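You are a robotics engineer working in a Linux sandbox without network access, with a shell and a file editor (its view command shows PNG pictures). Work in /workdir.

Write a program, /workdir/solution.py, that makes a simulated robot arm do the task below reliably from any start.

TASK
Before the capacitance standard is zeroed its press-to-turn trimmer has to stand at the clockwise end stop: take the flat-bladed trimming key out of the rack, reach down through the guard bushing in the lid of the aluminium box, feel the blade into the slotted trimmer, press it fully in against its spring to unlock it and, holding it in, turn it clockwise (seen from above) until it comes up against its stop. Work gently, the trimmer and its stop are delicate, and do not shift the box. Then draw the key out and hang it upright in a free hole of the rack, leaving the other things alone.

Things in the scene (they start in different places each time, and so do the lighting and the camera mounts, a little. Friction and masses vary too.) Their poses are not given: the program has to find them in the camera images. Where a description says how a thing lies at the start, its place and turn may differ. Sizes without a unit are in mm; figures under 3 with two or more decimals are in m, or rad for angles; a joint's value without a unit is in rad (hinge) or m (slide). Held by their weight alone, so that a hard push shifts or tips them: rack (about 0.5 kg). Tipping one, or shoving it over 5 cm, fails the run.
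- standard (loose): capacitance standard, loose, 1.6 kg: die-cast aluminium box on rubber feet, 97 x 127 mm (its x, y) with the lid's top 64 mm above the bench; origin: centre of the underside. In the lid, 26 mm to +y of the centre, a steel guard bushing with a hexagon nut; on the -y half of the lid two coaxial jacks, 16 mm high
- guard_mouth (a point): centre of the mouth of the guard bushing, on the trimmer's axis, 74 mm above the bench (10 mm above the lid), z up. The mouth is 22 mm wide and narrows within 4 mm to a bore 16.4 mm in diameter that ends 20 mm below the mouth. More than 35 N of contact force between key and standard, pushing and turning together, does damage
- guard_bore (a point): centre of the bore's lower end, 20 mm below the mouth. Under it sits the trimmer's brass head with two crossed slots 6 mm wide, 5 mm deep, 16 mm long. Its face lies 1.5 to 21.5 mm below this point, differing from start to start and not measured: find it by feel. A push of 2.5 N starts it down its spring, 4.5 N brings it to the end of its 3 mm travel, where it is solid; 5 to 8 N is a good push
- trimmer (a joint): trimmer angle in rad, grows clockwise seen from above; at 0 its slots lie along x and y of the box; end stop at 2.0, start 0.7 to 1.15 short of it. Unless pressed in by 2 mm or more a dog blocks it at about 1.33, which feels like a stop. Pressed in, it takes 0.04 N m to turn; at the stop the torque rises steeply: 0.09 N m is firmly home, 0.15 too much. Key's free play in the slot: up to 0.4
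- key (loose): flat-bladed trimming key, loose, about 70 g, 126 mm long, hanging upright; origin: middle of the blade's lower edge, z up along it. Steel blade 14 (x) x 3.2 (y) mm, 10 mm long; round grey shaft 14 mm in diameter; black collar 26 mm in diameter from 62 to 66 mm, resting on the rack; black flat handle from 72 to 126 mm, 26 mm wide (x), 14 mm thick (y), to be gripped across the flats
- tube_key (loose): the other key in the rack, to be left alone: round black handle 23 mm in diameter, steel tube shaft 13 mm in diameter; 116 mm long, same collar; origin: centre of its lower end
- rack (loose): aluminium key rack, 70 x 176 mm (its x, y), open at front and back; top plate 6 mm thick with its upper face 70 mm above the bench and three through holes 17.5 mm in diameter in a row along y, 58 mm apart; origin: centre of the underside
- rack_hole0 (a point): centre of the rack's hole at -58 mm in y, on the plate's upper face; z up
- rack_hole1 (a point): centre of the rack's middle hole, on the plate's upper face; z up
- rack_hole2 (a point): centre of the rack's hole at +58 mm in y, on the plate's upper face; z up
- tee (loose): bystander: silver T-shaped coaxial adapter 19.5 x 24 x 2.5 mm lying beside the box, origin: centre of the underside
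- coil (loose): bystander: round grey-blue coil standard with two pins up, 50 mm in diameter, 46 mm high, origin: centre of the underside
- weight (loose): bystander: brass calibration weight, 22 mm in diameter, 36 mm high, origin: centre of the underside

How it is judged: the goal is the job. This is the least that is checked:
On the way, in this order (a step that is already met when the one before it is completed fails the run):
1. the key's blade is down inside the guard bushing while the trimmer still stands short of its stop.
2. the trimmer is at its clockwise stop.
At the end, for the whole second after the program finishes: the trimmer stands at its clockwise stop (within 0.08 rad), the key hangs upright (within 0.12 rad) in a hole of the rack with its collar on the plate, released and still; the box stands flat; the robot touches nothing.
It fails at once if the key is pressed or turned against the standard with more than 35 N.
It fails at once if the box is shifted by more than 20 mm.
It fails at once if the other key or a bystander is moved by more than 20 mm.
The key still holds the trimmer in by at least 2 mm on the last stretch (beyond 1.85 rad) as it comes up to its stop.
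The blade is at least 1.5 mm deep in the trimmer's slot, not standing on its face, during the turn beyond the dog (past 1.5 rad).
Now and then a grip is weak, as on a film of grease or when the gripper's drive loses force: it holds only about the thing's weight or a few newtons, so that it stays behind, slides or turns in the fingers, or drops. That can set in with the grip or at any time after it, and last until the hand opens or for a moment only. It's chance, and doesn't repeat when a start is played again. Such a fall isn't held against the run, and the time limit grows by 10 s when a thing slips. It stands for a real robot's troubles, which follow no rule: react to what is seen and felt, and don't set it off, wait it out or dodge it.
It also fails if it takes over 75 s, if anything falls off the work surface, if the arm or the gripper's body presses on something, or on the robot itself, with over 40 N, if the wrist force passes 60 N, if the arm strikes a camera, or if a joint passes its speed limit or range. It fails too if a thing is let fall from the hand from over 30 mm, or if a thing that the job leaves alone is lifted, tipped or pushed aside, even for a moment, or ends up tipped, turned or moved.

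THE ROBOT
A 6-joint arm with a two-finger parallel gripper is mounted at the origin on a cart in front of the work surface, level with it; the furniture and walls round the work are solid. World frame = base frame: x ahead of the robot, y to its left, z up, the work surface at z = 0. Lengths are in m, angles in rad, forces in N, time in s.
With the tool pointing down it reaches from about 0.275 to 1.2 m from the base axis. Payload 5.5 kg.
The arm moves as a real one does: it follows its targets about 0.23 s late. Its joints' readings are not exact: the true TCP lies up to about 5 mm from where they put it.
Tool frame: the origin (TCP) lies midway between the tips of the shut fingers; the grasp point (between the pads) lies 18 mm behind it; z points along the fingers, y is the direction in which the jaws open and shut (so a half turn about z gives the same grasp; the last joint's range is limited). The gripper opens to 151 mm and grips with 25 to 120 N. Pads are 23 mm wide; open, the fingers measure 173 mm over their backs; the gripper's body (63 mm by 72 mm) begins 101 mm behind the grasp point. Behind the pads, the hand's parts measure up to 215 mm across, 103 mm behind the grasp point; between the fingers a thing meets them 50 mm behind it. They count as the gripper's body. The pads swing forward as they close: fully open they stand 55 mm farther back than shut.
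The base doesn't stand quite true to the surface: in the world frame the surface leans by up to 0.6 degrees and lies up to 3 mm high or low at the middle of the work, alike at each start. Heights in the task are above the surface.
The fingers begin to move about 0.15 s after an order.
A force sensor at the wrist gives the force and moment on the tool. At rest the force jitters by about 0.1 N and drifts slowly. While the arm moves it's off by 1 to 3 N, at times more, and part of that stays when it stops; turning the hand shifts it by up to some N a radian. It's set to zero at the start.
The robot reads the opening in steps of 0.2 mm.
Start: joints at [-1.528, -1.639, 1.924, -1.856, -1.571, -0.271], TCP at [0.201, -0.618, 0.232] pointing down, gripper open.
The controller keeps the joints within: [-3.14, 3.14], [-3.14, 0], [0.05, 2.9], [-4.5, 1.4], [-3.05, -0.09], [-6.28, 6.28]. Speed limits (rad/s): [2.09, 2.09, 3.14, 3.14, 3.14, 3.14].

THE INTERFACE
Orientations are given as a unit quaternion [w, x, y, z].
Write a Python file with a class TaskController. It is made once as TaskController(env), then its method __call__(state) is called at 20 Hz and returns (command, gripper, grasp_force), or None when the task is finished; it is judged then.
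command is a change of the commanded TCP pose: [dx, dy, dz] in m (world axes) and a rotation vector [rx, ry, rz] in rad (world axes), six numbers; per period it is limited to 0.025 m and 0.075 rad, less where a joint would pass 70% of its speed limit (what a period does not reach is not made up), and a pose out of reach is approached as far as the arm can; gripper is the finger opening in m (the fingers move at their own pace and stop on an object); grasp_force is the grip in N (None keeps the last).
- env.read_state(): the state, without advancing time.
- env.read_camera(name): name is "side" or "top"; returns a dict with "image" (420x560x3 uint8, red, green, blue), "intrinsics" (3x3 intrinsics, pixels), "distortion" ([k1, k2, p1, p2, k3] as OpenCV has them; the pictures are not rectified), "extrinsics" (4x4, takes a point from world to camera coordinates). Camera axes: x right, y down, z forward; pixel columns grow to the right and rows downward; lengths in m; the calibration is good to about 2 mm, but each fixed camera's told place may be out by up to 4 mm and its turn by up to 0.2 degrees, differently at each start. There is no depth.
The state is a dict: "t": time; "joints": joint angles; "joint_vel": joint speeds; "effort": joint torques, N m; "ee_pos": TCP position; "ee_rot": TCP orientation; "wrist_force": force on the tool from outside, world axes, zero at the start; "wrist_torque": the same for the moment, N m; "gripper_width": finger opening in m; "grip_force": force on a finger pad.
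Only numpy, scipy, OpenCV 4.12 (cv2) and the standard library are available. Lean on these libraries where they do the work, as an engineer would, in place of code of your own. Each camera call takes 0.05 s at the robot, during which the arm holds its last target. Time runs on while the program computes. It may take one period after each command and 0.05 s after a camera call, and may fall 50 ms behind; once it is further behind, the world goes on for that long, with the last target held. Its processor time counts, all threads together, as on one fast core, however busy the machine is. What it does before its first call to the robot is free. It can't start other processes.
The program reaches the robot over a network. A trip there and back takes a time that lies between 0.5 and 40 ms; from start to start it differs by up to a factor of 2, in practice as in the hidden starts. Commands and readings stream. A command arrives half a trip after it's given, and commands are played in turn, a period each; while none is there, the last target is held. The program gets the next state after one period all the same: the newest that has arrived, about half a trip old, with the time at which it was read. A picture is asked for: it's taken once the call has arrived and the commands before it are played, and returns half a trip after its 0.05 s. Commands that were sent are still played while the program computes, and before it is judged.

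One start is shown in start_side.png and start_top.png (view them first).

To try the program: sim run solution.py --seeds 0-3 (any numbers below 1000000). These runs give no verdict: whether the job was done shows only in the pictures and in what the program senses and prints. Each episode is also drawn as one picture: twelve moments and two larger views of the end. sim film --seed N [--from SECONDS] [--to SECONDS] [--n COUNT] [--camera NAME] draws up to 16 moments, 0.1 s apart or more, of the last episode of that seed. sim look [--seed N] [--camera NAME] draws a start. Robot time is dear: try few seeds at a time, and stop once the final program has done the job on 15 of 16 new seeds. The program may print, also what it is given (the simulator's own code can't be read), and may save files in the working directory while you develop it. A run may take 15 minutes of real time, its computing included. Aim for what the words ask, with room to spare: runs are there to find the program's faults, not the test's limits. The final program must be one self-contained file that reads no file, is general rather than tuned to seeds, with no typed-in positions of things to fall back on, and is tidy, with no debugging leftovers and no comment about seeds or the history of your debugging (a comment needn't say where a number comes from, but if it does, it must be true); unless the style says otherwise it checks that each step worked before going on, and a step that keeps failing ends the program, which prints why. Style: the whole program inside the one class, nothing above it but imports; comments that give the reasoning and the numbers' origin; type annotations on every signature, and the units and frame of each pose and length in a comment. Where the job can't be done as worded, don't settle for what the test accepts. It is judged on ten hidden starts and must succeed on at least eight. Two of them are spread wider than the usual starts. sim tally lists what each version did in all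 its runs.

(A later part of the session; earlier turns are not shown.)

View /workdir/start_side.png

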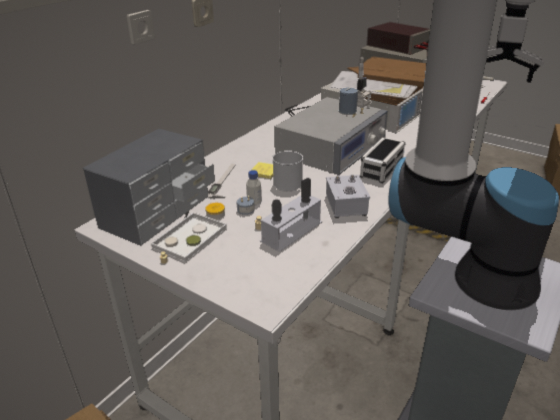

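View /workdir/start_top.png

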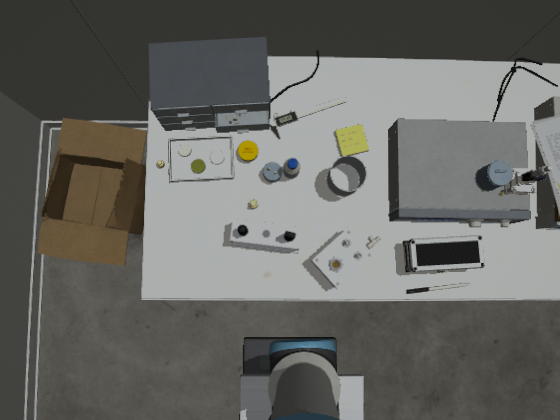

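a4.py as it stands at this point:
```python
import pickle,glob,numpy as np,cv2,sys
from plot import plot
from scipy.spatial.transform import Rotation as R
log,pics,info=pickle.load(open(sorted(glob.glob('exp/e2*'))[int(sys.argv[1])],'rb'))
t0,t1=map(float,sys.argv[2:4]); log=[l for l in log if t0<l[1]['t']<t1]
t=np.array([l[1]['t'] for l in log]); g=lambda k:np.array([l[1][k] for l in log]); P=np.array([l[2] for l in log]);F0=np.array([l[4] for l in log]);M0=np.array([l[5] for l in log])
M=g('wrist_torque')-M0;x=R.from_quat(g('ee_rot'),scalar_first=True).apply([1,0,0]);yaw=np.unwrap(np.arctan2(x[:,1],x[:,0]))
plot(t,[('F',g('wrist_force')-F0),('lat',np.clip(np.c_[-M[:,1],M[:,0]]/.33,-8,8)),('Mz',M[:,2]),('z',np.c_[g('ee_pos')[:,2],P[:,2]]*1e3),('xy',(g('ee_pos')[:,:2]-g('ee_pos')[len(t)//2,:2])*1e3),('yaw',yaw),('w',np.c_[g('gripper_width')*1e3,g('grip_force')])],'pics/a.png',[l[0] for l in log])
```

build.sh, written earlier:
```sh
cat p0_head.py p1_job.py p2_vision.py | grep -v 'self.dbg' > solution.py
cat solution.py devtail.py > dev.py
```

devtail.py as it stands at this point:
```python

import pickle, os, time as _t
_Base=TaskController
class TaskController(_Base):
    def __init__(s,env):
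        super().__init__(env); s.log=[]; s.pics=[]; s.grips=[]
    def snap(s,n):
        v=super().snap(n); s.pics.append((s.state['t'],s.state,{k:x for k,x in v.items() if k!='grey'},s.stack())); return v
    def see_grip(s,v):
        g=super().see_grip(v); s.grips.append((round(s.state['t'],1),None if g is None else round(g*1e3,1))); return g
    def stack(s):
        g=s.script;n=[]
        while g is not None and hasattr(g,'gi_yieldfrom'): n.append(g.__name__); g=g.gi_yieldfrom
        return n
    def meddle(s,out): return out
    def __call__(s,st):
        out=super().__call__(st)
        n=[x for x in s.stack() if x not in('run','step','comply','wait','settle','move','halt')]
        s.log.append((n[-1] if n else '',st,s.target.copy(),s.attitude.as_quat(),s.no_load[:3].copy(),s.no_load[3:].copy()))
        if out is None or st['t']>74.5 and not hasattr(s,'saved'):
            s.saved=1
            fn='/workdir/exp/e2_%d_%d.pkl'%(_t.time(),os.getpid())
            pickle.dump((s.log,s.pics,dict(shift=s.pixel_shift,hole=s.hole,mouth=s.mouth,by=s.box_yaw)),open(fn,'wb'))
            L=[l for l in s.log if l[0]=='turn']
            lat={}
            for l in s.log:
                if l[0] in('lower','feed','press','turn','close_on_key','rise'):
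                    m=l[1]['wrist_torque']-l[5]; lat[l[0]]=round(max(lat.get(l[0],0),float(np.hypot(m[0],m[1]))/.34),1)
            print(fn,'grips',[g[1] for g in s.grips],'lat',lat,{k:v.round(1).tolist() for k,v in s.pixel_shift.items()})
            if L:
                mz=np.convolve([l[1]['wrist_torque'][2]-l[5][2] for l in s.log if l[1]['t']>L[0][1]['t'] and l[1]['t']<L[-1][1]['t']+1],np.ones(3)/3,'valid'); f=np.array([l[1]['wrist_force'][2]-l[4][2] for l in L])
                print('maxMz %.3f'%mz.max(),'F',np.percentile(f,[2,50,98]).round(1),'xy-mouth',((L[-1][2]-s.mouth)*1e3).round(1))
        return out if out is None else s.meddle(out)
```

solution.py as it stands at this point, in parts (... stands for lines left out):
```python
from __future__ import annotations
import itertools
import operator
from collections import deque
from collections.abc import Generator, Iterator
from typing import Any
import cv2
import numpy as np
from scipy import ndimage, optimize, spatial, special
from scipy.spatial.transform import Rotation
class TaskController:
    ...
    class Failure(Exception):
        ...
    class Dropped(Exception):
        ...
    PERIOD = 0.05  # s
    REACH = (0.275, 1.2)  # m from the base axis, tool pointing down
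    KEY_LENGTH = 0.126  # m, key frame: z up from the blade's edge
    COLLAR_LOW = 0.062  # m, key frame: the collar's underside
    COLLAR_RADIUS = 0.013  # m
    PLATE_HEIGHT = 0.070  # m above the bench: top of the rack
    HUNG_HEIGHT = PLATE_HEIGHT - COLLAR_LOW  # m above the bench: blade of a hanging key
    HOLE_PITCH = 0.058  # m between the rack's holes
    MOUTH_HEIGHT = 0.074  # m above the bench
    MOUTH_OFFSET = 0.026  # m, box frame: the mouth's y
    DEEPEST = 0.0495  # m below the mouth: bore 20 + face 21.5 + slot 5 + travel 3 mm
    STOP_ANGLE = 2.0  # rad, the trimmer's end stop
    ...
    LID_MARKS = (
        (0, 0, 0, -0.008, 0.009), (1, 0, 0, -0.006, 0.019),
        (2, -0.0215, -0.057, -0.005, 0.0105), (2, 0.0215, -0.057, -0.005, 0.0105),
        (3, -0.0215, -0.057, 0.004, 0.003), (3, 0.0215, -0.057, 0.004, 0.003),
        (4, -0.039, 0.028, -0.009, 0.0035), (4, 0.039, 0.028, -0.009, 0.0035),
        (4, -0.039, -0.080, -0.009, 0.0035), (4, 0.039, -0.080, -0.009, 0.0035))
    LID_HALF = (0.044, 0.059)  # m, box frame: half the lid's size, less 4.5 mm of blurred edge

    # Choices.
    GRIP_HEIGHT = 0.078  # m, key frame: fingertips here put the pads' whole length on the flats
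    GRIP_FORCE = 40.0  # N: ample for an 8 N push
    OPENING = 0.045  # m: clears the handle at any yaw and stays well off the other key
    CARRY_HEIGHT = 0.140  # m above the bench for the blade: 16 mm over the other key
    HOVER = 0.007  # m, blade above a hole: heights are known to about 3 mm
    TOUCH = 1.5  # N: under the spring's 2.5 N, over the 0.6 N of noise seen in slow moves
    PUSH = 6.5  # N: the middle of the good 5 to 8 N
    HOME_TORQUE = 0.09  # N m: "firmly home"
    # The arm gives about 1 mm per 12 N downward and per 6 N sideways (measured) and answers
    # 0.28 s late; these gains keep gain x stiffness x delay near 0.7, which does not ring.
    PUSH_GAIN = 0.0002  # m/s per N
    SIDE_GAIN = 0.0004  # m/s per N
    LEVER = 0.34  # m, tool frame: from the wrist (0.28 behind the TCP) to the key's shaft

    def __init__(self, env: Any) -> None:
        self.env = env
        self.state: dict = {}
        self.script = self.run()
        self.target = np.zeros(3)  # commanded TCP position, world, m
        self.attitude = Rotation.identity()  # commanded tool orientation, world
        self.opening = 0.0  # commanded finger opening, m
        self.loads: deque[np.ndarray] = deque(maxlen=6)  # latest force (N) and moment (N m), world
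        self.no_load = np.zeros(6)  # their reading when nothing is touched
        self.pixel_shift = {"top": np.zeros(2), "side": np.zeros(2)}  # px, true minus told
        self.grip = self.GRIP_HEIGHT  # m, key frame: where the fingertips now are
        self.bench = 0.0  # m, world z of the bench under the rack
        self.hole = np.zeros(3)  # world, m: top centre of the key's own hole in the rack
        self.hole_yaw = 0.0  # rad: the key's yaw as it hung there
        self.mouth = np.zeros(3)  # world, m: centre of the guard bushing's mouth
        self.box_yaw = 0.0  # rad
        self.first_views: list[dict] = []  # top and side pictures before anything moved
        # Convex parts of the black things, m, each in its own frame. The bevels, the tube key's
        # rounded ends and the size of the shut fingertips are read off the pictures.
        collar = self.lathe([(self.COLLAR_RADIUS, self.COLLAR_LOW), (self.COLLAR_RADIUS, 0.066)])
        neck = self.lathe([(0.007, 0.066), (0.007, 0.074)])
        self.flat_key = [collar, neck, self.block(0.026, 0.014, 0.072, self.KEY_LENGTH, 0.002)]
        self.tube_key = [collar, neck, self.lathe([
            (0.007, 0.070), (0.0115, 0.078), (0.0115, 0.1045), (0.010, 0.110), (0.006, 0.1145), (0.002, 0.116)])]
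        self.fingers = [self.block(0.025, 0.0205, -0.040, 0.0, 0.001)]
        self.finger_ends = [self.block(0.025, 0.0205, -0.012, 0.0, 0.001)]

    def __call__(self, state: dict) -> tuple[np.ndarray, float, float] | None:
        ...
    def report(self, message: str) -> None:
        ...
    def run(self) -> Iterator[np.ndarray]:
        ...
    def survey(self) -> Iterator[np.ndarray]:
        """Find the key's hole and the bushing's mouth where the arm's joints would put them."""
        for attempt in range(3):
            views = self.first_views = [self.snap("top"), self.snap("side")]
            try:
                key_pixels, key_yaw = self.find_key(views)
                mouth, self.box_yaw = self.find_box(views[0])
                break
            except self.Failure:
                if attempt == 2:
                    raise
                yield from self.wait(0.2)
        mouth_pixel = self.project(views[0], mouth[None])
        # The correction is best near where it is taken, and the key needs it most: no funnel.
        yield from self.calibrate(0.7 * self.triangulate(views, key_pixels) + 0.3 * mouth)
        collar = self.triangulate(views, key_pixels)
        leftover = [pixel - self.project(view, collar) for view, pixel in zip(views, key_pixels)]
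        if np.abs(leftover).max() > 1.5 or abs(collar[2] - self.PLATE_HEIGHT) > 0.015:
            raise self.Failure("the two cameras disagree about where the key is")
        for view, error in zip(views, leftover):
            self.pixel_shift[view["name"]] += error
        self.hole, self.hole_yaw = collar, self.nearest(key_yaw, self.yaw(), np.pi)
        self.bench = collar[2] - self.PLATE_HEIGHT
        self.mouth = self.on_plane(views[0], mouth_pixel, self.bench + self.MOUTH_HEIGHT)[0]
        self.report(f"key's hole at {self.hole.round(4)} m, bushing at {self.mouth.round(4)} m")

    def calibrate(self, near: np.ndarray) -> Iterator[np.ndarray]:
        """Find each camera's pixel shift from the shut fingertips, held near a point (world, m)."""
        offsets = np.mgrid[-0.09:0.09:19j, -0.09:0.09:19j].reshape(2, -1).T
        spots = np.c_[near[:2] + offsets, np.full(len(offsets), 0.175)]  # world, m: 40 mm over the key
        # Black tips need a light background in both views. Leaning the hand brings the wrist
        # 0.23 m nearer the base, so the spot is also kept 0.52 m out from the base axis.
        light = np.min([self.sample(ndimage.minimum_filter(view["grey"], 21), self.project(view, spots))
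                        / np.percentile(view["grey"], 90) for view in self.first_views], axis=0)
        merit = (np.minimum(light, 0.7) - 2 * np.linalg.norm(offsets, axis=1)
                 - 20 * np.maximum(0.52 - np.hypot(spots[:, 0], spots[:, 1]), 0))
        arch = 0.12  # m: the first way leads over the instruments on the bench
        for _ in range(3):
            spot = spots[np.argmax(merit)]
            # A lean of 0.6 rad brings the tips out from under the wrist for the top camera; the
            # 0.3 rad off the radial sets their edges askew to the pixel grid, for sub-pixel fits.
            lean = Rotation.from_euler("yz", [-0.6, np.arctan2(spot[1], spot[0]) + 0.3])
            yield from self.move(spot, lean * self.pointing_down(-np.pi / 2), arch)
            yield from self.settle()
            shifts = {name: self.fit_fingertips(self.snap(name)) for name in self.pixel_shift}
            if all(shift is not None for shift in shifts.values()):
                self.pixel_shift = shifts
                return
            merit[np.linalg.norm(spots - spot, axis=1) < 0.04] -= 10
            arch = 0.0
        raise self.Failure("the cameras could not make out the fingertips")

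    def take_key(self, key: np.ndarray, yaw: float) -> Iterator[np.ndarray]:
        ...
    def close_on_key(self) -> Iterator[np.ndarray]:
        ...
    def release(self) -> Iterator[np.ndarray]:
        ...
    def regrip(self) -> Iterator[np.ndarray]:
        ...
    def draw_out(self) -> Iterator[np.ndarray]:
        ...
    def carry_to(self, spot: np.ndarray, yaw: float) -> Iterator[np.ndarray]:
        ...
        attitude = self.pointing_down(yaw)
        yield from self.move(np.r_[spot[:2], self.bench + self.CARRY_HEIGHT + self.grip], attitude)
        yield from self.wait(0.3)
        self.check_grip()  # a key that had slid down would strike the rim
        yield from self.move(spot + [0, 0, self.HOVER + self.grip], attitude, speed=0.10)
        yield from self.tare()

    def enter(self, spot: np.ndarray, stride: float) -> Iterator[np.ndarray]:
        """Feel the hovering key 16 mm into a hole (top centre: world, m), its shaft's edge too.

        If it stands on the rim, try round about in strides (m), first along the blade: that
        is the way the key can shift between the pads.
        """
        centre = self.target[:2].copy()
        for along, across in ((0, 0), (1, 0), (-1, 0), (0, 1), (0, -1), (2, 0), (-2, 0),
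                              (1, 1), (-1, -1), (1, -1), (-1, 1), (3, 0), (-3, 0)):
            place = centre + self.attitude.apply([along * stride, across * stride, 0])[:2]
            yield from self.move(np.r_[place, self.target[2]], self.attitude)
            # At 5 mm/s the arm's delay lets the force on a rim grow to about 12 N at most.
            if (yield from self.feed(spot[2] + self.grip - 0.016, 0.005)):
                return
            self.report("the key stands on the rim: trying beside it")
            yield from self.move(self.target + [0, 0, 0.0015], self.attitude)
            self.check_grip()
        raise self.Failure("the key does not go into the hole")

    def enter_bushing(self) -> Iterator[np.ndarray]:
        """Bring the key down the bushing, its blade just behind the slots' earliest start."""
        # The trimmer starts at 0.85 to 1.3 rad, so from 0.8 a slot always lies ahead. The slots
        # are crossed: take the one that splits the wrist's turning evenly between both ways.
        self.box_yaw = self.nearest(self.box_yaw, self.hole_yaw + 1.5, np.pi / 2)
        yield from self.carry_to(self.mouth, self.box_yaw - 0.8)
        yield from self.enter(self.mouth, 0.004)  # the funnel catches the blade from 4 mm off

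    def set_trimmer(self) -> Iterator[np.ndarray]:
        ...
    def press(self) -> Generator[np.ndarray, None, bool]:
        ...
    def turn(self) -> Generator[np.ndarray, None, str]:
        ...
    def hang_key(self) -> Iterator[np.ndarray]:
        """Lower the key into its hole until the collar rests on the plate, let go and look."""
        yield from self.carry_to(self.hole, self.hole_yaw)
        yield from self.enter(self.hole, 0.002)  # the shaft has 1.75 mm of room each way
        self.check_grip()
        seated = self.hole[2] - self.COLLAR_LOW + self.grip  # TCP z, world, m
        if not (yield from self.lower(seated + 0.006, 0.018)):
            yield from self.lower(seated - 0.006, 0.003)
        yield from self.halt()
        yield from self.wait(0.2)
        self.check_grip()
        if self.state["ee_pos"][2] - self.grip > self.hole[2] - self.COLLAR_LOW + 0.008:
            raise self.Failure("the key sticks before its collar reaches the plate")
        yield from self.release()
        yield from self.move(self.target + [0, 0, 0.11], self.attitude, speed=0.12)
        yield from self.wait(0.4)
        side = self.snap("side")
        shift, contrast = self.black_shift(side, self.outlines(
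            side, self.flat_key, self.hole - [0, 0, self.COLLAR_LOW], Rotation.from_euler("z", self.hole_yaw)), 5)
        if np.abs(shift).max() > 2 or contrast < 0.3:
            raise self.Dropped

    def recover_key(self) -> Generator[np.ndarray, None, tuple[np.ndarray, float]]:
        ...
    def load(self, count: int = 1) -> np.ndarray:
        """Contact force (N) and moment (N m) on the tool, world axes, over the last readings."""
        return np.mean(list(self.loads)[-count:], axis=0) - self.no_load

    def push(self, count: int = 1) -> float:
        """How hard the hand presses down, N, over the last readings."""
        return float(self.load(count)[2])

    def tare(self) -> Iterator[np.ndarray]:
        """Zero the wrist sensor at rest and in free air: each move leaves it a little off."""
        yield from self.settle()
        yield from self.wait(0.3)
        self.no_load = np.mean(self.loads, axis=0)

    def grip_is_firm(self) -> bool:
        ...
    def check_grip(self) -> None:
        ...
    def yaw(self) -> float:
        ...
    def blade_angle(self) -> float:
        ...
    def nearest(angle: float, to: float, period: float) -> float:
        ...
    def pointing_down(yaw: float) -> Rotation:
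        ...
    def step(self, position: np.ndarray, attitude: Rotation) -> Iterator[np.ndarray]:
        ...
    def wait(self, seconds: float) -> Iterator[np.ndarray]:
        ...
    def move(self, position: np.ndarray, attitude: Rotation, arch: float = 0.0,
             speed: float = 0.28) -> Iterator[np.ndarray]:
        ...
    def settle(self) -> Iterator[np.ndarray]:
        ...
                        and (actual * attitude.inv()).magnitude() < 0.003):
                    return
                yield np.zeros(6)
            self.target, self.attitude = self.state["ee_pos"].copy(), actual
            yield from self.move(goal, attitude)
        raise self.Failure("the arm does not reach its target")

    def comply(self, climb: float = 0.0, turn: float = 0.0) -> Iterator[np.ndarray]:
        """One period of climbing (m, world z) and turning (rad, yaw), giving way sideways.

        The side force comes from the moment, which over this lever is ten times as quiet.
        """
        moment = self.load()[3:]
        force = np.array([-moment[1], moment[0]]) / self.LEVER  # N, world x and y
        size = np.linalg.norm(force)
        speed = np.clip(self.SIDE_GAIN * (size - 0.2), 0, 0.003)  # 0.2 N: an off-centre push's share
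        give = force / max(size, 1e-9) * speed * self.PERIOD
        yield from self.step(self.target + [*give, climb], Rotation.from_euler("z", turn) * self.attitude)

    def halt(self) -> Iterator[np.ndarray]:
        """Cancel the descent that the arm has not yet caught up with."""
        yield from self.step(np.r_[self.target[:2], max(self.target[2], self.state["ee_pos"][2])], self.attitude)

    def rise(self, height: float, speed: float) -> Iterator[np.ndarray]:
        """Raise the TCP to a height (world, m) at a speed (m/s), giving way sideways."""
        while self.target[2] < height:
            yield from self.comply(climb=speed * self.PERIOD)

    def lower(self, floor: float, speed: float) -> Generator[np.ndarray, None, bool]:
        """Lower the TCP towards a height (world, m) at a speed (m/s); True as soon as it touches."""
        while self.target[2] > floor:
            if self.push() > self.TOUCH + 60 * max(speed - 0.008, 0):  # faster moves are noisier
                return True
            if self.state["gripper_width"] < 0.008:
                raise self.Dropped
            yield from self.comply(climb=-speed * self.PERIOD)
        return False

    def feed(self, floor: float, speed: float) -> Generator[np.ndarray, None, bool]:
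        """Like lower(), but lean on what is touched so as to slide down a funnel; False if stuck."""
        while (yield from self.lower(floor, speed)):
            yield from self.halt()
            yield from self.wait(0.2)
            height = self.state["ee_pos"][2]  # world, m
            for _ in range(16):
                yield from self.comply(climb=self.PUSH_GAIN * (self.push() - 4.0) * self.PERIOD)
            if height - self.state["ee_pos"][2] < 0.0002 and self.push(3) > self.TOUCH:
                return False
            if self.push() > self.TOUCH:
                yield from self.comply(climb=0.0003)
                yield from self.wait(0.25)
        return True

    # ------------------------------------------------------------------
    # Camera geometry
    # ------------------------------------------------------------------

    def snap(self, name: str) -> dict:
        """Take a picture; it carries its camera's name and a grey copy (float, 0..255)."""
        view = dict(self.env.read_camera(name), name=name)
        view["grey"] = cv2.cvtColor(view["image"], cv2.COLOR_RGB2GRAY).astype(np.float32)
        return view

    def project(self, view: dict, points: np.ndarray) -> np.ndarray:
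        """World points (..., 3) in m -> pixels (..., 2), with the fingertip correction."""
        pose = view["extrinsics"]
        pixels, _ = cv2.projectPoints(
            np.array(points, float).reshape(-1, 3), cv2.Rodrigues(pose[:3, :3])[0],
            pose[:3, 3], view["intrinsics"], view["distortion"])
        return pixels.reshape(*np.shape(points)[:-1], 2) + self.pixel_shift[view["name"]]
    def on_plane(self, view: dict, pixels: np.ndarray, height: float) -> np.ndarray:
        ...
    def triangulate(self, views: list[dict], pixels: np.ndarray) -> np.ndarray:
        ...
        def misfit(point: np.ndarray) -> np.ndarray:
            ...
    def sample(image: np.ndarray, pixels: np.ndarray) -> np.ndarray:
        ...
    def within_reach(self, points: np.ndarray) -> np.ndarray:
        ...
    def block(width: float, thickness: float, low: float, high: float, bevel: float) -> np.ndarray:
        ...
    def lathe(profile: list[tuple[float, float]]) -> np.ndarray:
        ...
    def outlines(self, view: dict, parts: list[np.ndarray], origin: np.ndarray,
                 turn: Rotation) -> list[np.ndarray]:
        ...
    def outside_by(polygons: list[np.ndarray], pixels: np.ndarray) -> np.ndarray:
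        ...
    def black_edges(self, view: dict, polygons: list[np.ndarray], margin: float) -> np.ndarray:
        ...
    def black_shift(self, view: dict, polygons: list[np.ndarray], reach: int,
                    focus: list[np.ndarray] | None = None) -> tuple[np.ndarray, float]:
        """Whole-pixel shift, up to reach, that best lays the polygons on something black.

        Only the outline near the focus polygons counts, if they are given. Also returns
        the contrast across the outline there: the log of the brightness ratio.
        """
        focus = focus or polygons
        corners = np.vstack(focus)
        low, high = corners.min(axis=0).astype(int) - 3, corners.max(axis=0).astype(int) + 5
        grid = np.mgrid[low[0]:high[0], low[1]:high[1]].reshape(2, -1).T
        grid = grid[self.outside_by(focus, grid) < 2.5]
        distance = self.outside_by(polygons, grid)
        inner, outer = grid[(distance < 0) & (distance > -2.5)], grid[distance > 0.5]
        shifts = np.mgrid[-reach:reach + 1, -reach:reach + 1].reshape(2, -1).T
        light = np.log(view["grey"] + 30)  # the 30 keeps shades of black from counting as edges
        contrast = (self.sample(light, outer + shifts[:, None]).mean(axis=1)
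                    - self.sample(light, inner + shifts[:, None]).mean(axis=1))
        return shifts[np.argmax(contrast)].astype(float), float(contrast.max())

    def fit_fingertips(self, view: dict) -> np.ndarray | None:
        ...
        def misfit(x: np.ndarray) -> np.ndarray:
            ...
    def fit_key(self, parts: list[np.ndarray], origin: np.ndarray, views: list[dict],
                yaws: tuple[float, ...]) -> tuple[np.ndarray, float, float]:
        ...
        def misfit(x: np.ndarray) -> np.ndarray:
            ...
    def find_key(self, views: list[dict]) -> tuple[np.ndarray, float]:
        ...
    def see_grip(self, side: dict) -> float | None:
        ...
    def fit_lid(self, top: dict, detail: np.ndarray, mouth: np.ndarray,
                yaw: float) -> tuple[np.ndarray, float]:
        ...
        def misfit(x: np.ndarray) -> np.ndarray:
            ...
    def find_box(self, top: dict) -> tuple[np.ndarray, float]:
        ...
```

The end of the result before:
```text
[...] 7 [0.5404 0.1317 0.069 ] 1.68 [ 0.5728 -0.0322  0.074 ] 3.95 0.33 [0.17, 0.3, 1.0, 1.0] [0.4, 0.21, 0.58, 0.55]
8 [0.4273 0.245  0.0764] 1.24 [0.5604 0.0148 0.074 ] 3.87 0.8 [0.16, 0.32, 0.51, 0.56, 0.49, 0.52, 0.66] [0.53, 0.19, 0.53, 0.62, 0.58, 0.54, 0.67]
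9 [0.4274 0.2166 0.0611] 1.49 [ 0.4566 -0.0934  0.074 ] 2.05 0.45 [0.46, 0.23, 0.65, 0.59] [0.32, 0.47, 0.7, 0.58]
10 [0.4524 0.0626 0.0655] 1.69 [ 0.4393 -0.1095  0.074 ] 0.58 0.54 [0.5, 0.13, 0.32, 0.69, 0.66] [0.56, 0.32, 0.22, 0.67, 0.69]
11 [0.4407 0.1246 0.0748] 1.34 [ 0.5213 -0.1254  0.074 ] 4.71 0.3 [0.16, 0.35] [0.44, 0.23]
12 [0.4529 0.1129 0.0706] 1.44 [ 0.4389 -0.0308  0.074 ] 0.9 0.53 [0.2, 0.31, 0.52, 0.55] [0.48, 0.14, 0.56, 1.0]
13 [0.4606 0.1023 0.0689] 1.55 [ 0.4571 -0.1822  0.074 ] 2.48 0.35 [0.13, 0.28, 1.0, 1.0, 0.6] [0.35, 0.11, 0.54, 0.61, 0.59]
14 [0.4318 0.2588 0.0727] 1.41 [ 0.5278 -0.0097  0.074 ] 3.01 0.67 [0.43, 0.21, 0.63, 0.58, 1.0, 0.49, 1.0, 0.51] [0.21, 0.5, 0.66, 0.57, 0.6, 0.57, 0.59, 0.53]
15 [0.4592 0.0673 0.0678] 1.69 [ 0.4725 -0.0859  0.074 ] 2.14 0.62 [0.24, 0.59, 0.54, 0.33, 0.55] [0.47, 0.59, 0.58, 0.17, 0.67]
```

```bash
cd /workdir; sim run dev.py --seeds 3-6
```

```text
seed 3: ran (59.18 s, 0.73 s of it while the program computed)
  peaks (forces smoothed over 0.04 s; joint_speed as a share of its limit): {'wrist_N': 7.59, 'joint_speed': 0.54}
  printed:
    [  4.5 s] key's hole at [0.5395 0.3319 0.0677] m, bushing at [ 0.4801 -0.1515  0.0717] m
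    [ 21.2 s] the key stands on the rim: trying beside it
    [ 23.0 s] the key stands on the rim: trying beside it
    [ 24.9 s] the key stands on the rim: trying beside it
    [ 40.6 s] the trimmer is home, with the blade at 2.34 rad
    [ 57.8 s] done: the trimmer is at its stop and the key hangs in the rack
    /workdir/exp/e2_1799219256_1563.pkl grips [77.5, 77.5, 76.0, 76.0, 76.0, 75.5, 75.5, 75.0, 78.0, 78.0, 76.5] lat {'close_on_key': 0.6, 'rise': 0.6, 'lower': 6.8, 'feed': 7.4, 'press': 2.1, 'turn': 0.8} {'top': [0.1, 0.9], 'side': [-0.0, -0.9]}
    maxMz 0.100 F [5.5 6.5 7.1] xy-mouth [-3.6 -0.3 42.4]
seed 4: ran (51.19 s, 0.75 s of it while the program computed)
  peaks (forces smoothed over 0.04 s; joint_speed as a share of its limit): {'wrist_N': 5.97, 'joint_speed': 0.49}
  printed:
    [  4.2 s] key's hole at [0.5353 0.1543 0.0692] m, bushing at [ 0.4312 -0.014   0.0732] m
    [ 32.7 s] the trimmer is home, with the blade at 2.34 rad
    [ 49.8 s] done: the trimmer is at its stop and the key hangs in the rack
    /workdir/exp/e2_1799219246_1567.pkl grips [80.5, 80.0, 80.0, 79.0, 79.5, 81.0, 80.5, 76.5] lat {'close_on_key': 1.1, 'rise': 0.8, 'lower': 0.6, 'press': 1.2, 'turn': 1.2} {'top': [-1.5, 2.0], 'side': [-0.5, 1.7]}
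    maxMz 0.102 F [5.1 6.  6.7] xy-mouth [-0.6  0.  33.2]
seed 5: ran (56.43 s, 0.71 s of it while the program computed)
  peaks (forces smoothed over 0.04 s; joint_speed as a share of its limit): {'wrist_N': 7.0, 'joint_speed': 0.6}
  printed:
    [  4.7 s] key's hole at [0.4707 0.3446 0.0667] m, bushing at [0.4722 0.0548 0.0707] m
    [ 37.9 s] the trimmer is home, with the blade at 2.36 rad
    [ 55.1 s] done: the trimmer is at its stop and the key hangs in the rack
    /workdir/exp/e2_1799219252_1566.pkl grips [76.5, 76.5, 77.0, 77.0, 76.5, 77.5, 77.0, 74.5] lat {'close_on_key': 0.5, 'rise': 0.7, 'lower': 1.2, 'press': 1.3, 'turn': 2.0} {'top': [-1.7, 1.1], 'side': [0.2, 0.0]}
    maxMz 0.109 F [4.3 6.3 7.4] xy-mouth [-2.4  0.4 28.3]
seed 6: ran (65.86 s, 0.42 s of it while the program computed)
  peaks (forces smoothed over 0.04 s; joint_speed as a share of its limit): {'wrist_N': 8.13, 'joint_speed': 0.57}
  printed:
    [  4.4 s] key's hole at [0.5274 0.3042 0.0666] m, bushing at [0.4775 0.0188 0.0706] m
    [ 21.7 s] the key stands on the rim: trying beside it
    [ 23.5 s] the key stands on the rim: trying beside it
    [ 25.4 s] the key stands on the rim: trying beside it
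    [ 27.3 s] the key stands on the rim: trying beside it
    [ 29.2 s] the key stands on the rim: trying beside it
    [ 47.5 s] the trimmer is home, with the blade at 2.35 rad
    [ 64.5 s] done: the trimmer is at its stop and the key hangs in the rack
    /workdir/exp/e2_1799219263_1569.pkl grips [77.0, 76.0, 75.0, 75.0, 75.0, 75.5, 75.5, 75.0, 76.0, 75.5, 77.0, 76.5, 75.0] lat {'close_on_key': 0.8, 'rise': 0.8, 'lower': 6.5, 'feed': 6.7, 'press': 1.8, 'turn': 2.3} {'top': [-1.1, 0.7], 'side': [-0.8, -0.0]}
    maxMz 0.099 F [5.5 6.3 7.1] xy-mouth [ 3. -2. 37.]
seed 3 drawn, picture: /workdir/pics/film_23_3.png
seed 4 drawn, picture: /workdir/pics/film_23_4.png
seed 5 drawn, picture: /workdir/pics/film_23_5.png
seed 6 drawn, picture: /workdir/pics/film_23_6.png
4 run
```

```bash
cd /workdir; python3 a4.py -1 18 34; cp pics/a.png pics/b.png; python3 a4.py -2 17 44
```

View /workdir/pics/a.png

View /workdir/pics/b.png

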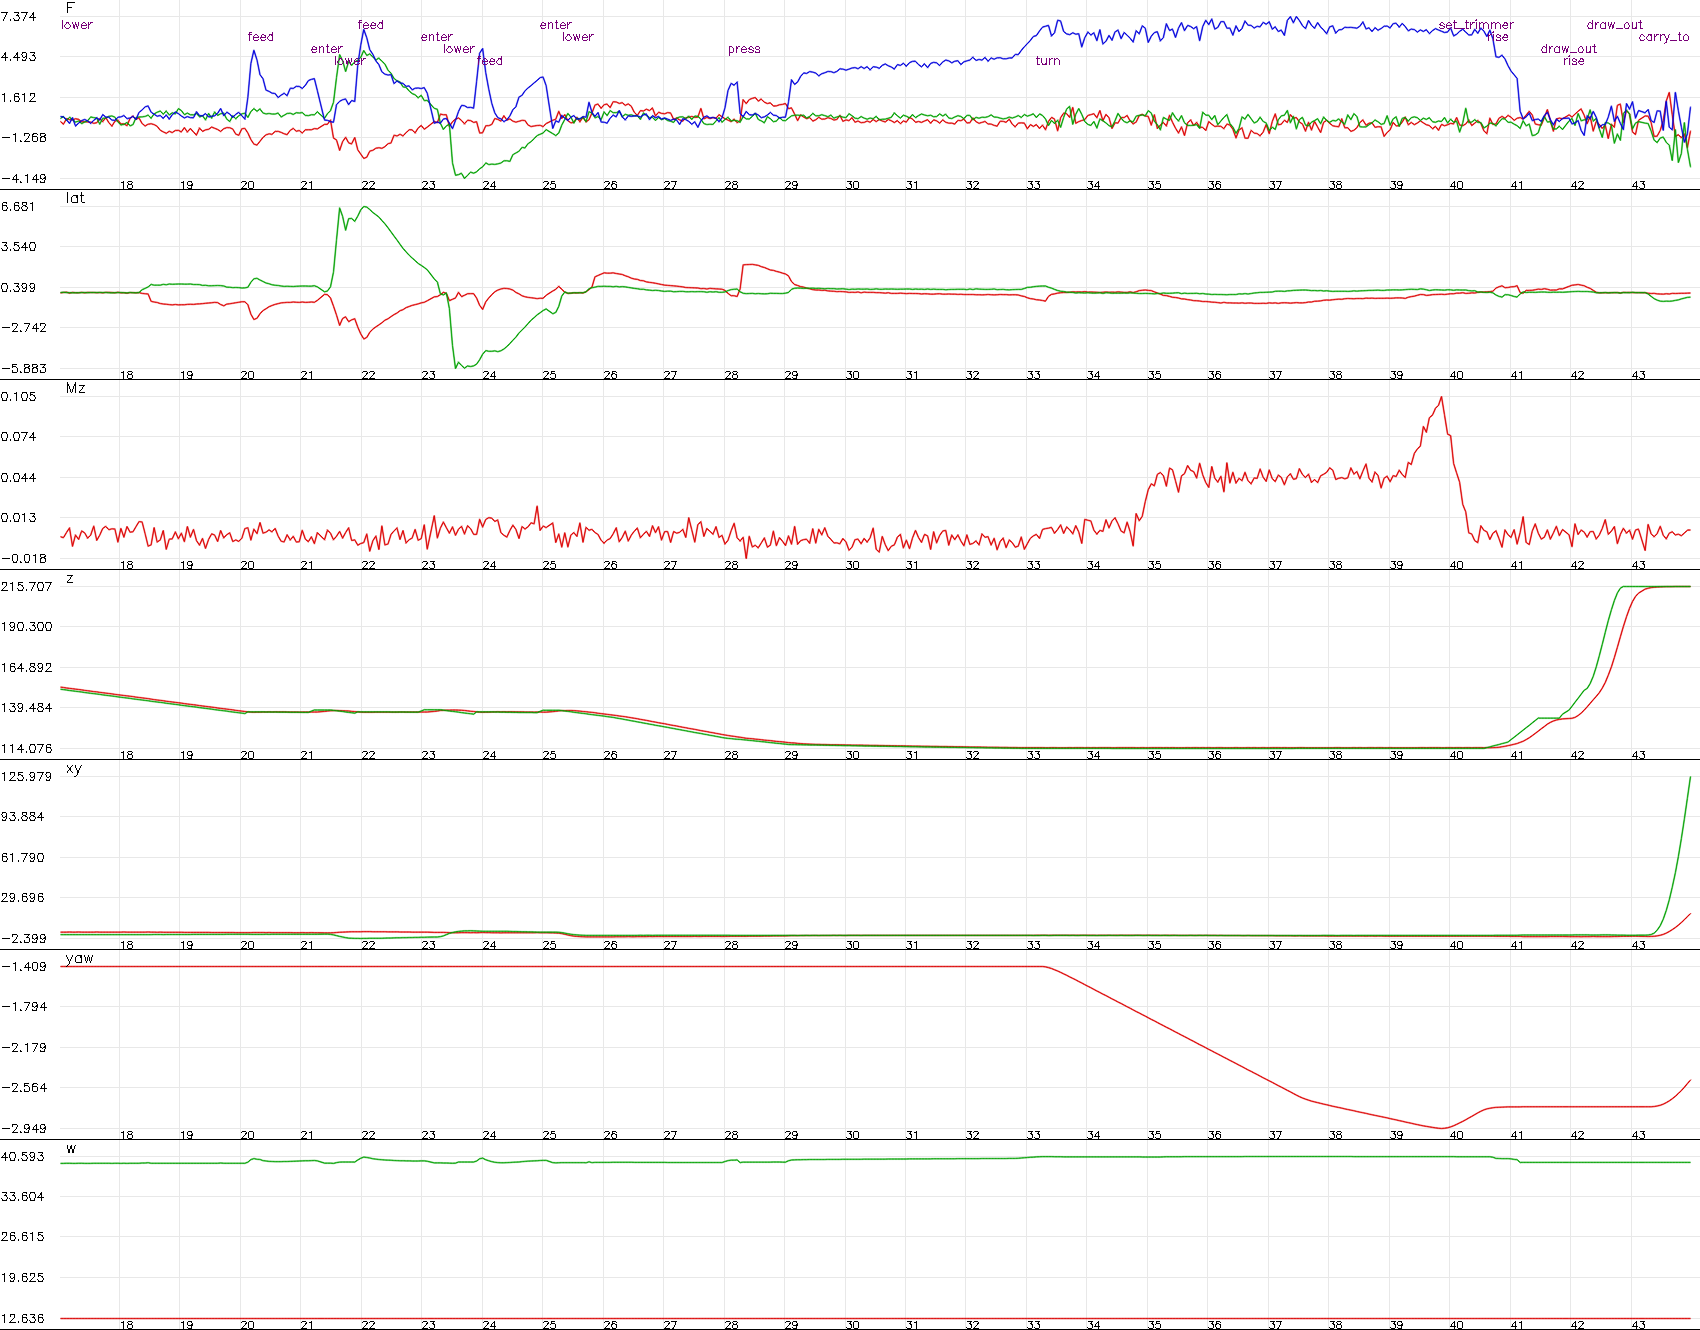

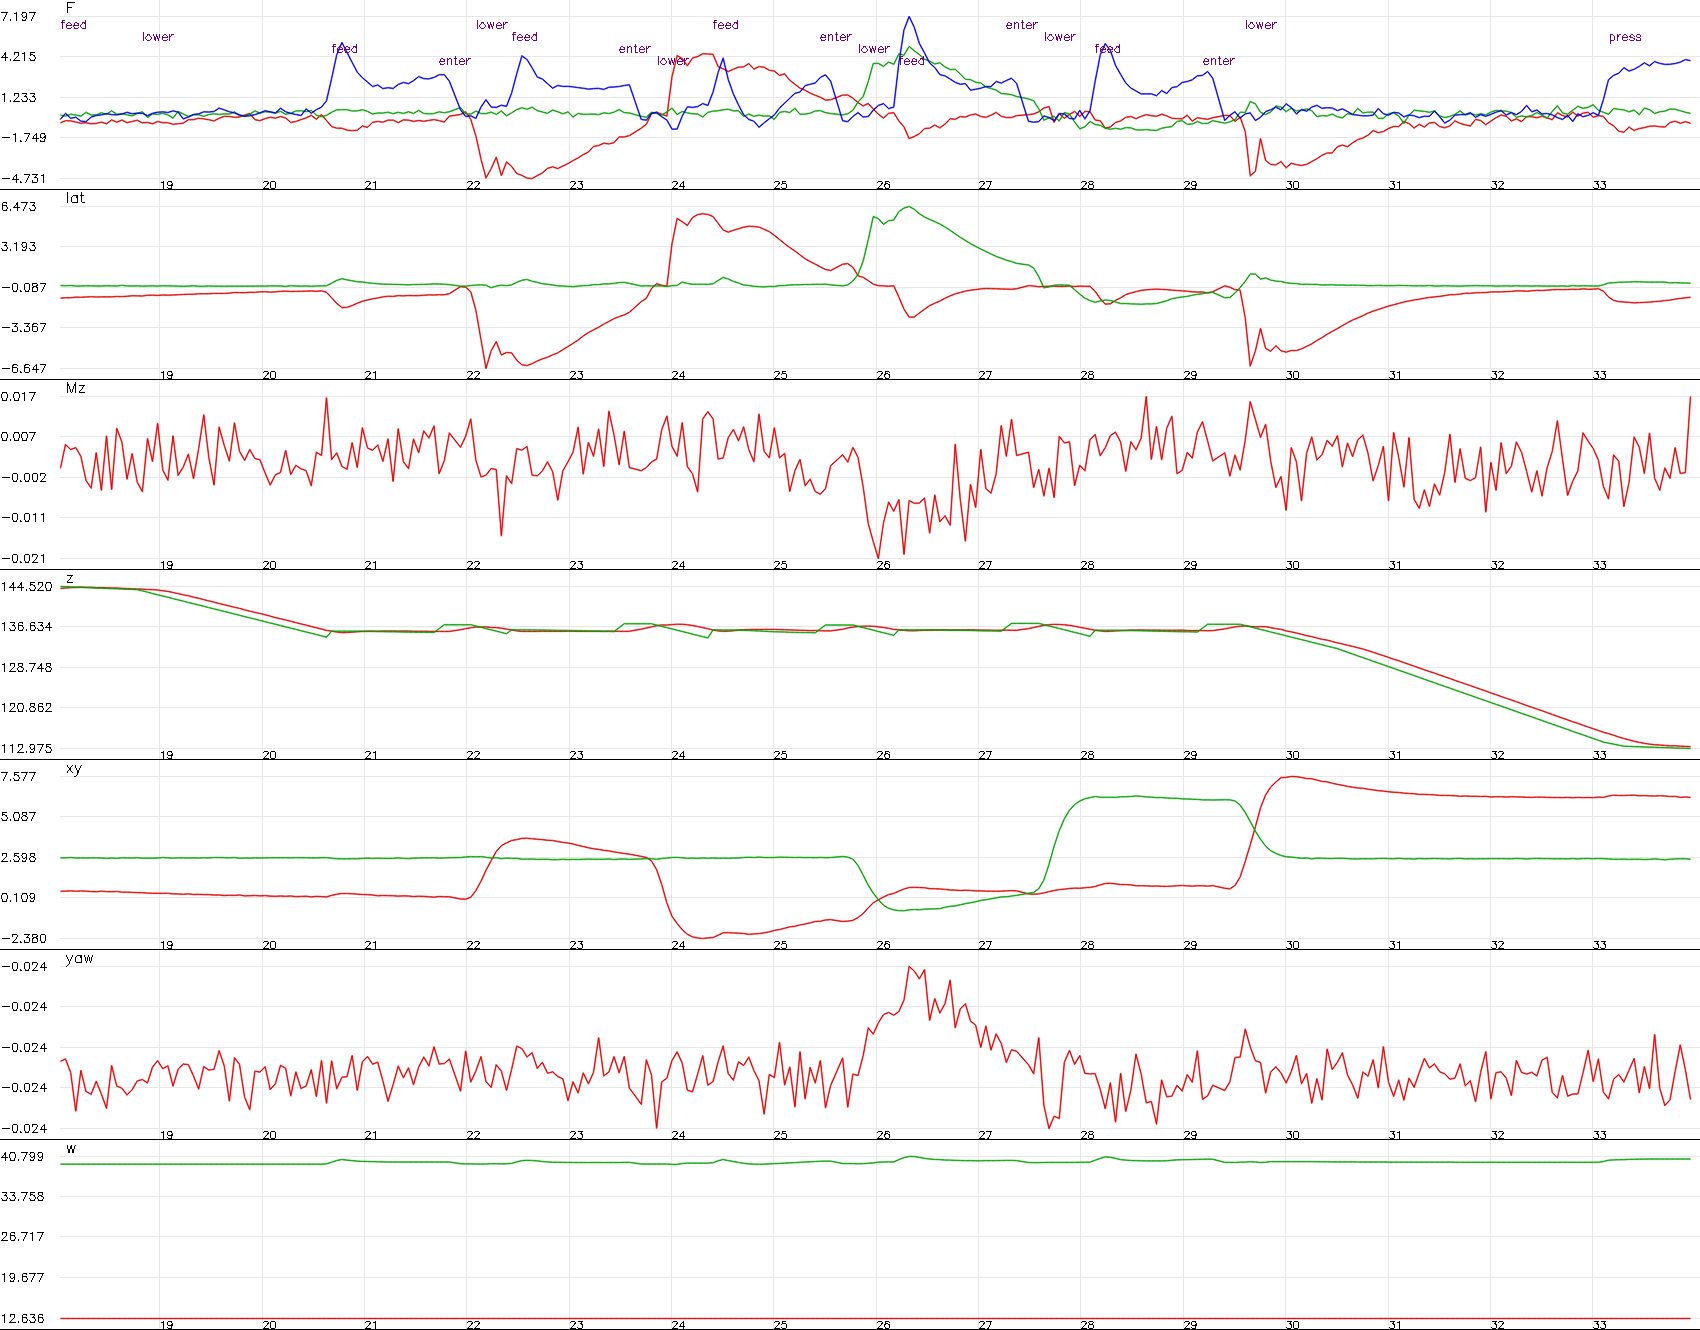

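```bash
cd /workdir; cat > edit1.py <<'E'
import re
def rep(s,a,b):
    assert s.count(a)==1,(s.count(a),a); return s.replace(a,b)
def cut(s,start,end,new):
    a=s.index(start); b=s.index(end,a) if end else len(s); return s[:a]+new+s[b:]
E
python3 - <<'E'
from edit1 import *
s=open('p0_head.py').read()
s=cut(s,"    # The arm gives about","    def __init__",'''    BRUSH = 0.12  # N sideways: a wall is touched; ten times the noise of the moment over LEVER
    # The key gives about 1 mm per 12 N downward and per 3 N sideways (measured) and the arm answers
    # 0.28 s late; these gains keep gain x stiffness x delay under 0.9, which does not ring.
    PUSH_GAIN = 0.00025  # m/s per N
    SIDE_GAIN = 0.0007  # m/s per N
    LEVER = 0.46  # m along the tool, from the sensor to the key's shaft: measured moment over force

''')
s=rep(s,"GRIP_FORCE = 40.0  # N: ample for an 8 N push","GRIP_FORCE = 60.0  # N: ample for an 8 N push, and keeps the key from swivelling")
open('p0_head.py','w').write(s)
s=open('p1_job.py').read()
s=cut(s,"        mouth_pixel = self.project","    def calibrate",'''        mouth_pixel = self.project(views[0], mouth[None])
        collar = self.triangulate(views, key_pixels)
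        # The errors change by some mm across the bench, so the box and the key each get a
        # correction of their own. The way to the box arches over the instruments on the bench.
        at_box = yield from self.calibrate(mouth, 0.12)
        at_key = yield from self.calibrate(collar, 0.0)
        self.pixel_shift = at_key
        collar = self.triangulate(views, key_pixels)
        leftover = [pixel - self.project(view, collar) for view, pixel in zip(views, key_pixels)]
        if np.abs(leftover).max() > 1.5 or abs(collar[2] - self.PLATE_HEIGHT) > 0.015:
            raise self.Failure("the two cameras disagree about where the key is")
        self.hole, self.hole_yaw = collar, self.nearest(key_yaw, self.yaw(), np.pi)
        self.bench = collar[2] - self.PLATE_HEIGHT
        self.mouth = self.on_plane(
            views[0], mouth_pixel + at_key["top"] - at_box["top"], self.bench + self.MOUTH_HEIGHT)[0]
        self.report(f"key's hole at {self.hole.round(4)} m, bushing at {self.mouth.round(4)} m")
        self.dbg = at_box, at_key, leftover

''')
s=rep(s,'''near: np.ndarray) -> Iterator[np.ndarray]:
        """Find each camera's pixel shift from the shut fingertips, held near a point (world, m)."""''','''near: np.ndarray, arch: float) -> Generator[np.ndarray, None, dict[str, np.ndarray]]:
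        """Each camera's pixel shift near a point (world, m), reached over an arch (m), from the fingertips."""''')
s=rep(s,"        arch = 0.12  # m: the first way leads over the instruments on the bench\n","")
s=rep(s,"                self.pixel_shift = shifts\n                return\n","                return shifts\n")
s=cut(s,"    def enter(self","    def enter_bushing",'''    def enter(self, spot: np.ndarray) -> Iterator[np.ndarray]:
        """Feel the hovering key 18 mm into a hole (top centre: world, m), its shaft's edge too.

        Where it comes to stand on a rim or a ledge, lift it off and try round about.
        """
        # Strides (along the blade, across it). Along is the way the key can shift between the pads.
        pattern = np.array([(1, 0), (-1, 0), (0, 1), (0, -1), (2, 0), (-2, 0),
                            (1, 1), (-1, -1), (1, -1), (-1, 1), (3, 0), (-3, 0)])
        first, tries = np.full(3, np.inf), 0  # where the TCP was first stopped at this depth; world, m
        # At 8 mm/s the arm's delay lets the force on a rim grow to about 10 N.
        while (yield from self.lower(spot[2] + self.grip - 0.018, 0.008)):
            yield from self.halt()
            if self.target[2] < first[2] - 0.003:
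                first, tries = self.target.copy(), 0
            if tries == len(pattern):
                raise self.Failure("the key does not go into the hole")
            self.report("the key stands on an edge: trying beside it")
            yield from self.move(self.target + [0, 0, 0.0015], self.attitude)
            yield from self.wait(0.2)
            self.check_grip()
            # With the blade in, only the shaft's edge can have caught, and only across the blade.
            blade_in = first[2] - self.grip < spot[2] - 0.006
            offset = 0.0015 * pattern[tries, ::-1] if blade_in else 0.0025 * pattern[tries]  # m, tool x and y
            yield from self.sidle((first + self.attitude.apply([*offset, 0]))[:2])
            tries += 1

''')
s=rep(s,"yield from self.enter(self.mouth, 0.004)  # the funnel catches the blade from 4 mm off","yield from self.enter(self.mouth)")
s=rep(s,"yield from self.enter(self.hole, 0.002)  # the shaft has 1.75 mm of room each way","yield from self.enter(self.hole)")
s=rep(s,"seated - 0.006, 0.003)","seated - 0.006, 0.004)")
s=rep(s,'''    def tare(self)''','''    def side_force(self) -> np.ndarray:
        """Force on the key along world x and y, N, from the moment: far quieter than the force."""
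        moment = self.load()[3:]
        return np.array([-moment[1], moment[0]]) / self.LEVER

    def tare(self)''')
s=cut(s,"    def comply(",None,'''    def comply(self, climb: float = 0.0, turn: float = 0.0) -> Iterator[np.ndarray]:
        """One period of climbing (m, world z) and turning (rad, yaw), giving way to side force."""
        force = self.side_force()
        size = np.linalg.norm(force)
        speed = np.clip(self.SIDE_GAIN * (size - self.BRUSH), 0, 0.003)  # m/s
        give = force / max(size, 1e-9) * speed * self.PERIOD
        yield from self.step(self.target + [*give, climb], Rotation.from_euler("z", turn) * self.attitude)

    def shy_away(self) -> np.ndarray:
        """One period's sidestep (world x and y, m) away from a wall that is being brushed, if any.

        At a steady 2.5 mm/s the arm's delay carries the key 0.7 mm clear of the wall. Merely
        giving way would leave it on the wall, where its shaft's edge catches on the next ledge.
        """
        force = self.side_force()
        size = np.linalg.norm(force)
        return force / size * 0.0025 * self.PERIOD if size > self.BRUSH else np.zeros(2)

    def halt(self) -> Iterator[np.ndarray]:
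        """Cancel the descent that the arm has not yet caught up with."""
        yield from self.step(np.r_[self.target[:2], max(self.target[2], self.state["ee_pos"][2])], self.attitude)

    def sidle(self, place: np.ndarray) -> Iterator[np.ndarray]:
        """Shift the TCP sideways to a place (world x and y, m) at 4 mm/s, stopping at a wall."""
        way = place - self.target[:2]
        count = int(np.linalg.norm(way) / (0.004 * self.PERIOD)) + 1
        for _ in range(count):
            if self.shy_away() @ way < 0:
                yield from self.step(np.r_[self.state["ee_pos"][:2], self.target[2]], self.attitude)
                break
            yield from self.step(self.target + [*way / count, 0], self.attitude)

    def rise(self, height: float, speed: float) -> Iterator[np.ndarray]:
        """Raise the TCP to a height (world, m) at a speed (m/s), giving way sideways."""
        while self.target[2] < height:
            yield from self.comply(climb=speed * self.PERIOD)

    def lower(self, floor: float, speed: float) -> Generator[np.ndarray, None, bool]:
        """Lower the key, keeping off walls, until the TCP is at a height (world, m); speed in m/s.

        Returns True as soon as it stands on something. Level ground pushes back sideways with
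        under 0.3 of the push (measured); the funnel and the walls push mostly sideways.
        """
        held_up = 0  # periods
        while self.target[2] > floor:
            if self.state["gripper_width"] < 0.008:
                raise self.Dropped
            push, sidestep = self.push(), self.shy_away()
            touch = self.TOUCH + 60 * max(speed - 0.008, 0)  # N: faster moves are noisier
            if push > touch and (np.linalg.norm(self.side_force()) < 0.45 * push or push > 6 or held_up > 30):
                return True
            held_up = held_up + 1 if sidestep.any() else 0
            # Wait while stepping clear; after 1.5 s it is plain that there is no more room.
            climb = 0.0 if 0 < held_up <= 30 else -speed * self.PERIOD
            yield from self.step(self.target + [*sidestep, climb], self.attitude)
        return False

''')
open('p1_job.py','w').write(s)
s=open('devtail.py').read()
s=s.replace("/.34","/.46").replace("'lower','feed'","'lower','sidle'")
s=rep(s,"            if L:\n","            print('cal',[[v.round(1).tolist() for v in d.values()] for d in s.dbg[:2]],np.round(s.dbg[2],1).tolist())\n            if L:\n")
s=rep(s,"((L[-1][2]-s.mouth)*1e3).round(1))","((L[0][2]-s.mouth)*1e3).round(1),((L[-1][2]-s.mouth)*1e3).round(1))")
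open('devtail.py','w').write(s)
open('build.sh','w').write("cat p0_head.py p1_job.py p2_vision.py | grep -v 'self.dbg' > solution.py\ncat p0_head.py p1_job.py p2_vision.py devtail.py > dev.py\n")
E
sh build.sh; sim run dev.py --seeds 3,6,7,8
```

```text
seed 3: stopped at 51.23 s: the program stopped with an error, or used up its computing time (51.23 s, 0.71 s of it while the program computed)
  peaks (forces smoothed over 0.04 s; joint_speed as a share of its limit): {'wrist_N': 7.43, 'joint_speed': 0.47}
  printed:
    Traceback (most recent call last):
      File "/workdir/dev.py", line 903, in __call__
        print('cal',[[v.round(1).tolist() for v in d.values()] for d in s.dbg[:2]],np.round(s.dbg[2],1).tolist())
                                                   ^^^^^^^^
    AttributeError: 'numpy.float32' object has no attribute 'values'
    [  8.4 s] key's hole at [0.5401 0.3312 0.0673] m, bushing at [ 0.4775 -0.1516  0.0713] m
    [ 35.9 s] the trimmer is home, with the blade at 2.34 rad
    [ 51.2 s] done: the trimmer is at its stop and the key hangs in the rack
    /workdir/exp/e2_1799219429_1694.pkl grips [77.5, 77.5, 75.5, 75.0, 74.5, 77.5, 77.5, 76.0] lat {'close_on_key': 0.7, 'rise': 0.5, 'lower': 0.0, 'press': 0.8, 'turn': 1.8} {'top': [-0.2, 1.1], 'side': [0.0, -0.8]}
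seed 6: stopped at 50.39 s: the program stopped with an error, or used up its computing time (50.39 s, 0.4 s of it while the program computed)
  peaks (forces smoothed over 0.04 s; joint_speed as a share of its limit): {'wrist_N': 6.32, 'joint_speed': 0.57}
  printed:
    Traceback (most recent call last):
      File "/workdir/dev.py", line 903, in __call__
        print('cal',[[v.round(1).tolist() for v in d.values()] for d in s.dbg[:2]],np.round(s.dbg[2],1).tolist())
                                                   ^^^^^^^^
    AttributeError: 'numpy.float32' object has no attribute 'values'
    [  5.7 s] key's hole at [0.5274 0.3043 0.0669] m, bushing at [0.4748 0.0199 0.0709] m
    [ 35.4 s] the trimmer is home, with the blade at 2.33 rad
    [ 50.3 s] done: the trimmer is at its stop and the key hangs in the rack
    /workdir/exp/e2_1799219428_1695.pkl grips [76.5, 76.0, 76.0, 76.0, 75.5, 77.0, 77.0, 75.0] lat {'close_on_key': 0.7, 'rise': 0.8, 'lower': 0.9, 'press': 0.7, 'turn': 1.6} {'top': [-1.1, 0.6], 'side': [-0.6, 0.1]}
seed 7: stopped at 29.23 s: the program stopped with an error, or used up its computing time (29.23 s, 0.33 s of it while the program computed)
  peaks (forces smoothed over 0.04 s; joint_speed as a share of its limit): {'wrist_N': 5.65, 'joint_speed': 0.34}
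  printed:
    Traceback (most recent call last):
      File "/workdir/dev.py", line 903, in __call__
        print('cal',[[v.round(1).tolist() for v in d.values()] for d in s.dbg[:2]],np.round(s.dbg[2],1).tolist())
                                                   ^^^^^^^^
    AttributeError: 'numpy.float32' object has no attribute 'values'
    [  7.9 s] key's hole at [0.541  0.1276 0.068 ] m, bushing at [ 0.5718 -0.0357  0.072 ] m
    [ 13.6 s] the key has slid +6 mm in the fingers
    [ 15.3 s] the key slips: gripping it again
    [ 15.6 s] the key has slid -4 mm in the fingers
    [ 19.1 s] the key has slid +15 mm in the fingers
    [ 20.8 s] the key slips: gripping it again
    [ 21.1 s] the key has slid -10 mm in the fingers
    [ 24.8 s] the key has slid +9 mm in the fingers
    [ 26.5 s] the key slips: gripping it again
    [ 26.8 s] the key has slid -4 mm in the fingers
    [ 29.2 s] giving up: the key does not come up with the fingers
    /workdir/exp/e2_1799219414_1699.pkl grips [83.5, 79.5, 81.5, 93.0, 83.0, 81.0, 87.0, 83.0, 81.0] lat {'close_on_key': 0.7, 'rise': 0.3, 'lower': 0.0} {'top': [-1.6, 0.3], 'side': [-1.0, 0.3]}
seed 8: stopped at 57.93 s: the program stopped with an error, or used up its computing time (57.93 s, 0.78 s of it while the program computed)
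  peaks (forces smoothed over 0.04 s; joint_speed as a share of its limit): {'wrist_N': 6.96, 'joint_speed': 0.44}
  printed:
    Traceback (most recent call last):
      File "/workdir/dev.py", line 903, in __call__
        print('cal',[[v.round(1).tolist() for v in d.values()] for d in s.dbg[:2]],np.round(s.dbg[2],1).tolist())
                                                   ^^^^^^^^
    AttributeError: 'numpy.float32' object has no attribute 'values'
    [  7.2 s] key's hole at [0.4323 0.243  0.0684] m, bushing at [0.5617 0.0136 0.0724] m
    [ 20.2 s] the key stands on an edge: trying beside it
    [ 30.7 s] the key slips: gripping it again
    [ 42.4 s] the trimmer is home, with the blade at 2.33 rad
    [ 57.9 s] done: the trimmer is at its stop and the key hangs in the rack
    /workdir/exp/e2_1799219442_1697.pkl grips [78.5, 78.5, 78.0, 79.0, 79.0, 77.0, 76.5, 75.5, 76.0, 76.5, 74.0] lat {'close_on_key': 1.2, 'rise': 0.9, 'lower': 0.0, 'sidle': 0.0, 'press': 0.7, 'turn': 0.8} {'top': [-1.3, 1.6], 'side': [1.7, -1.6]}
seed 3 drawn, picture: /workdir/pics/film_27_3.png
seed 6 drawn, picture: /workdir/pics/film_27_6.png
seed 7 drawn, picture: /workdir/pics/film_27_7.png
seed 8 drawn, picture: /workdir/pics/film_27_8.png
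4 run
```

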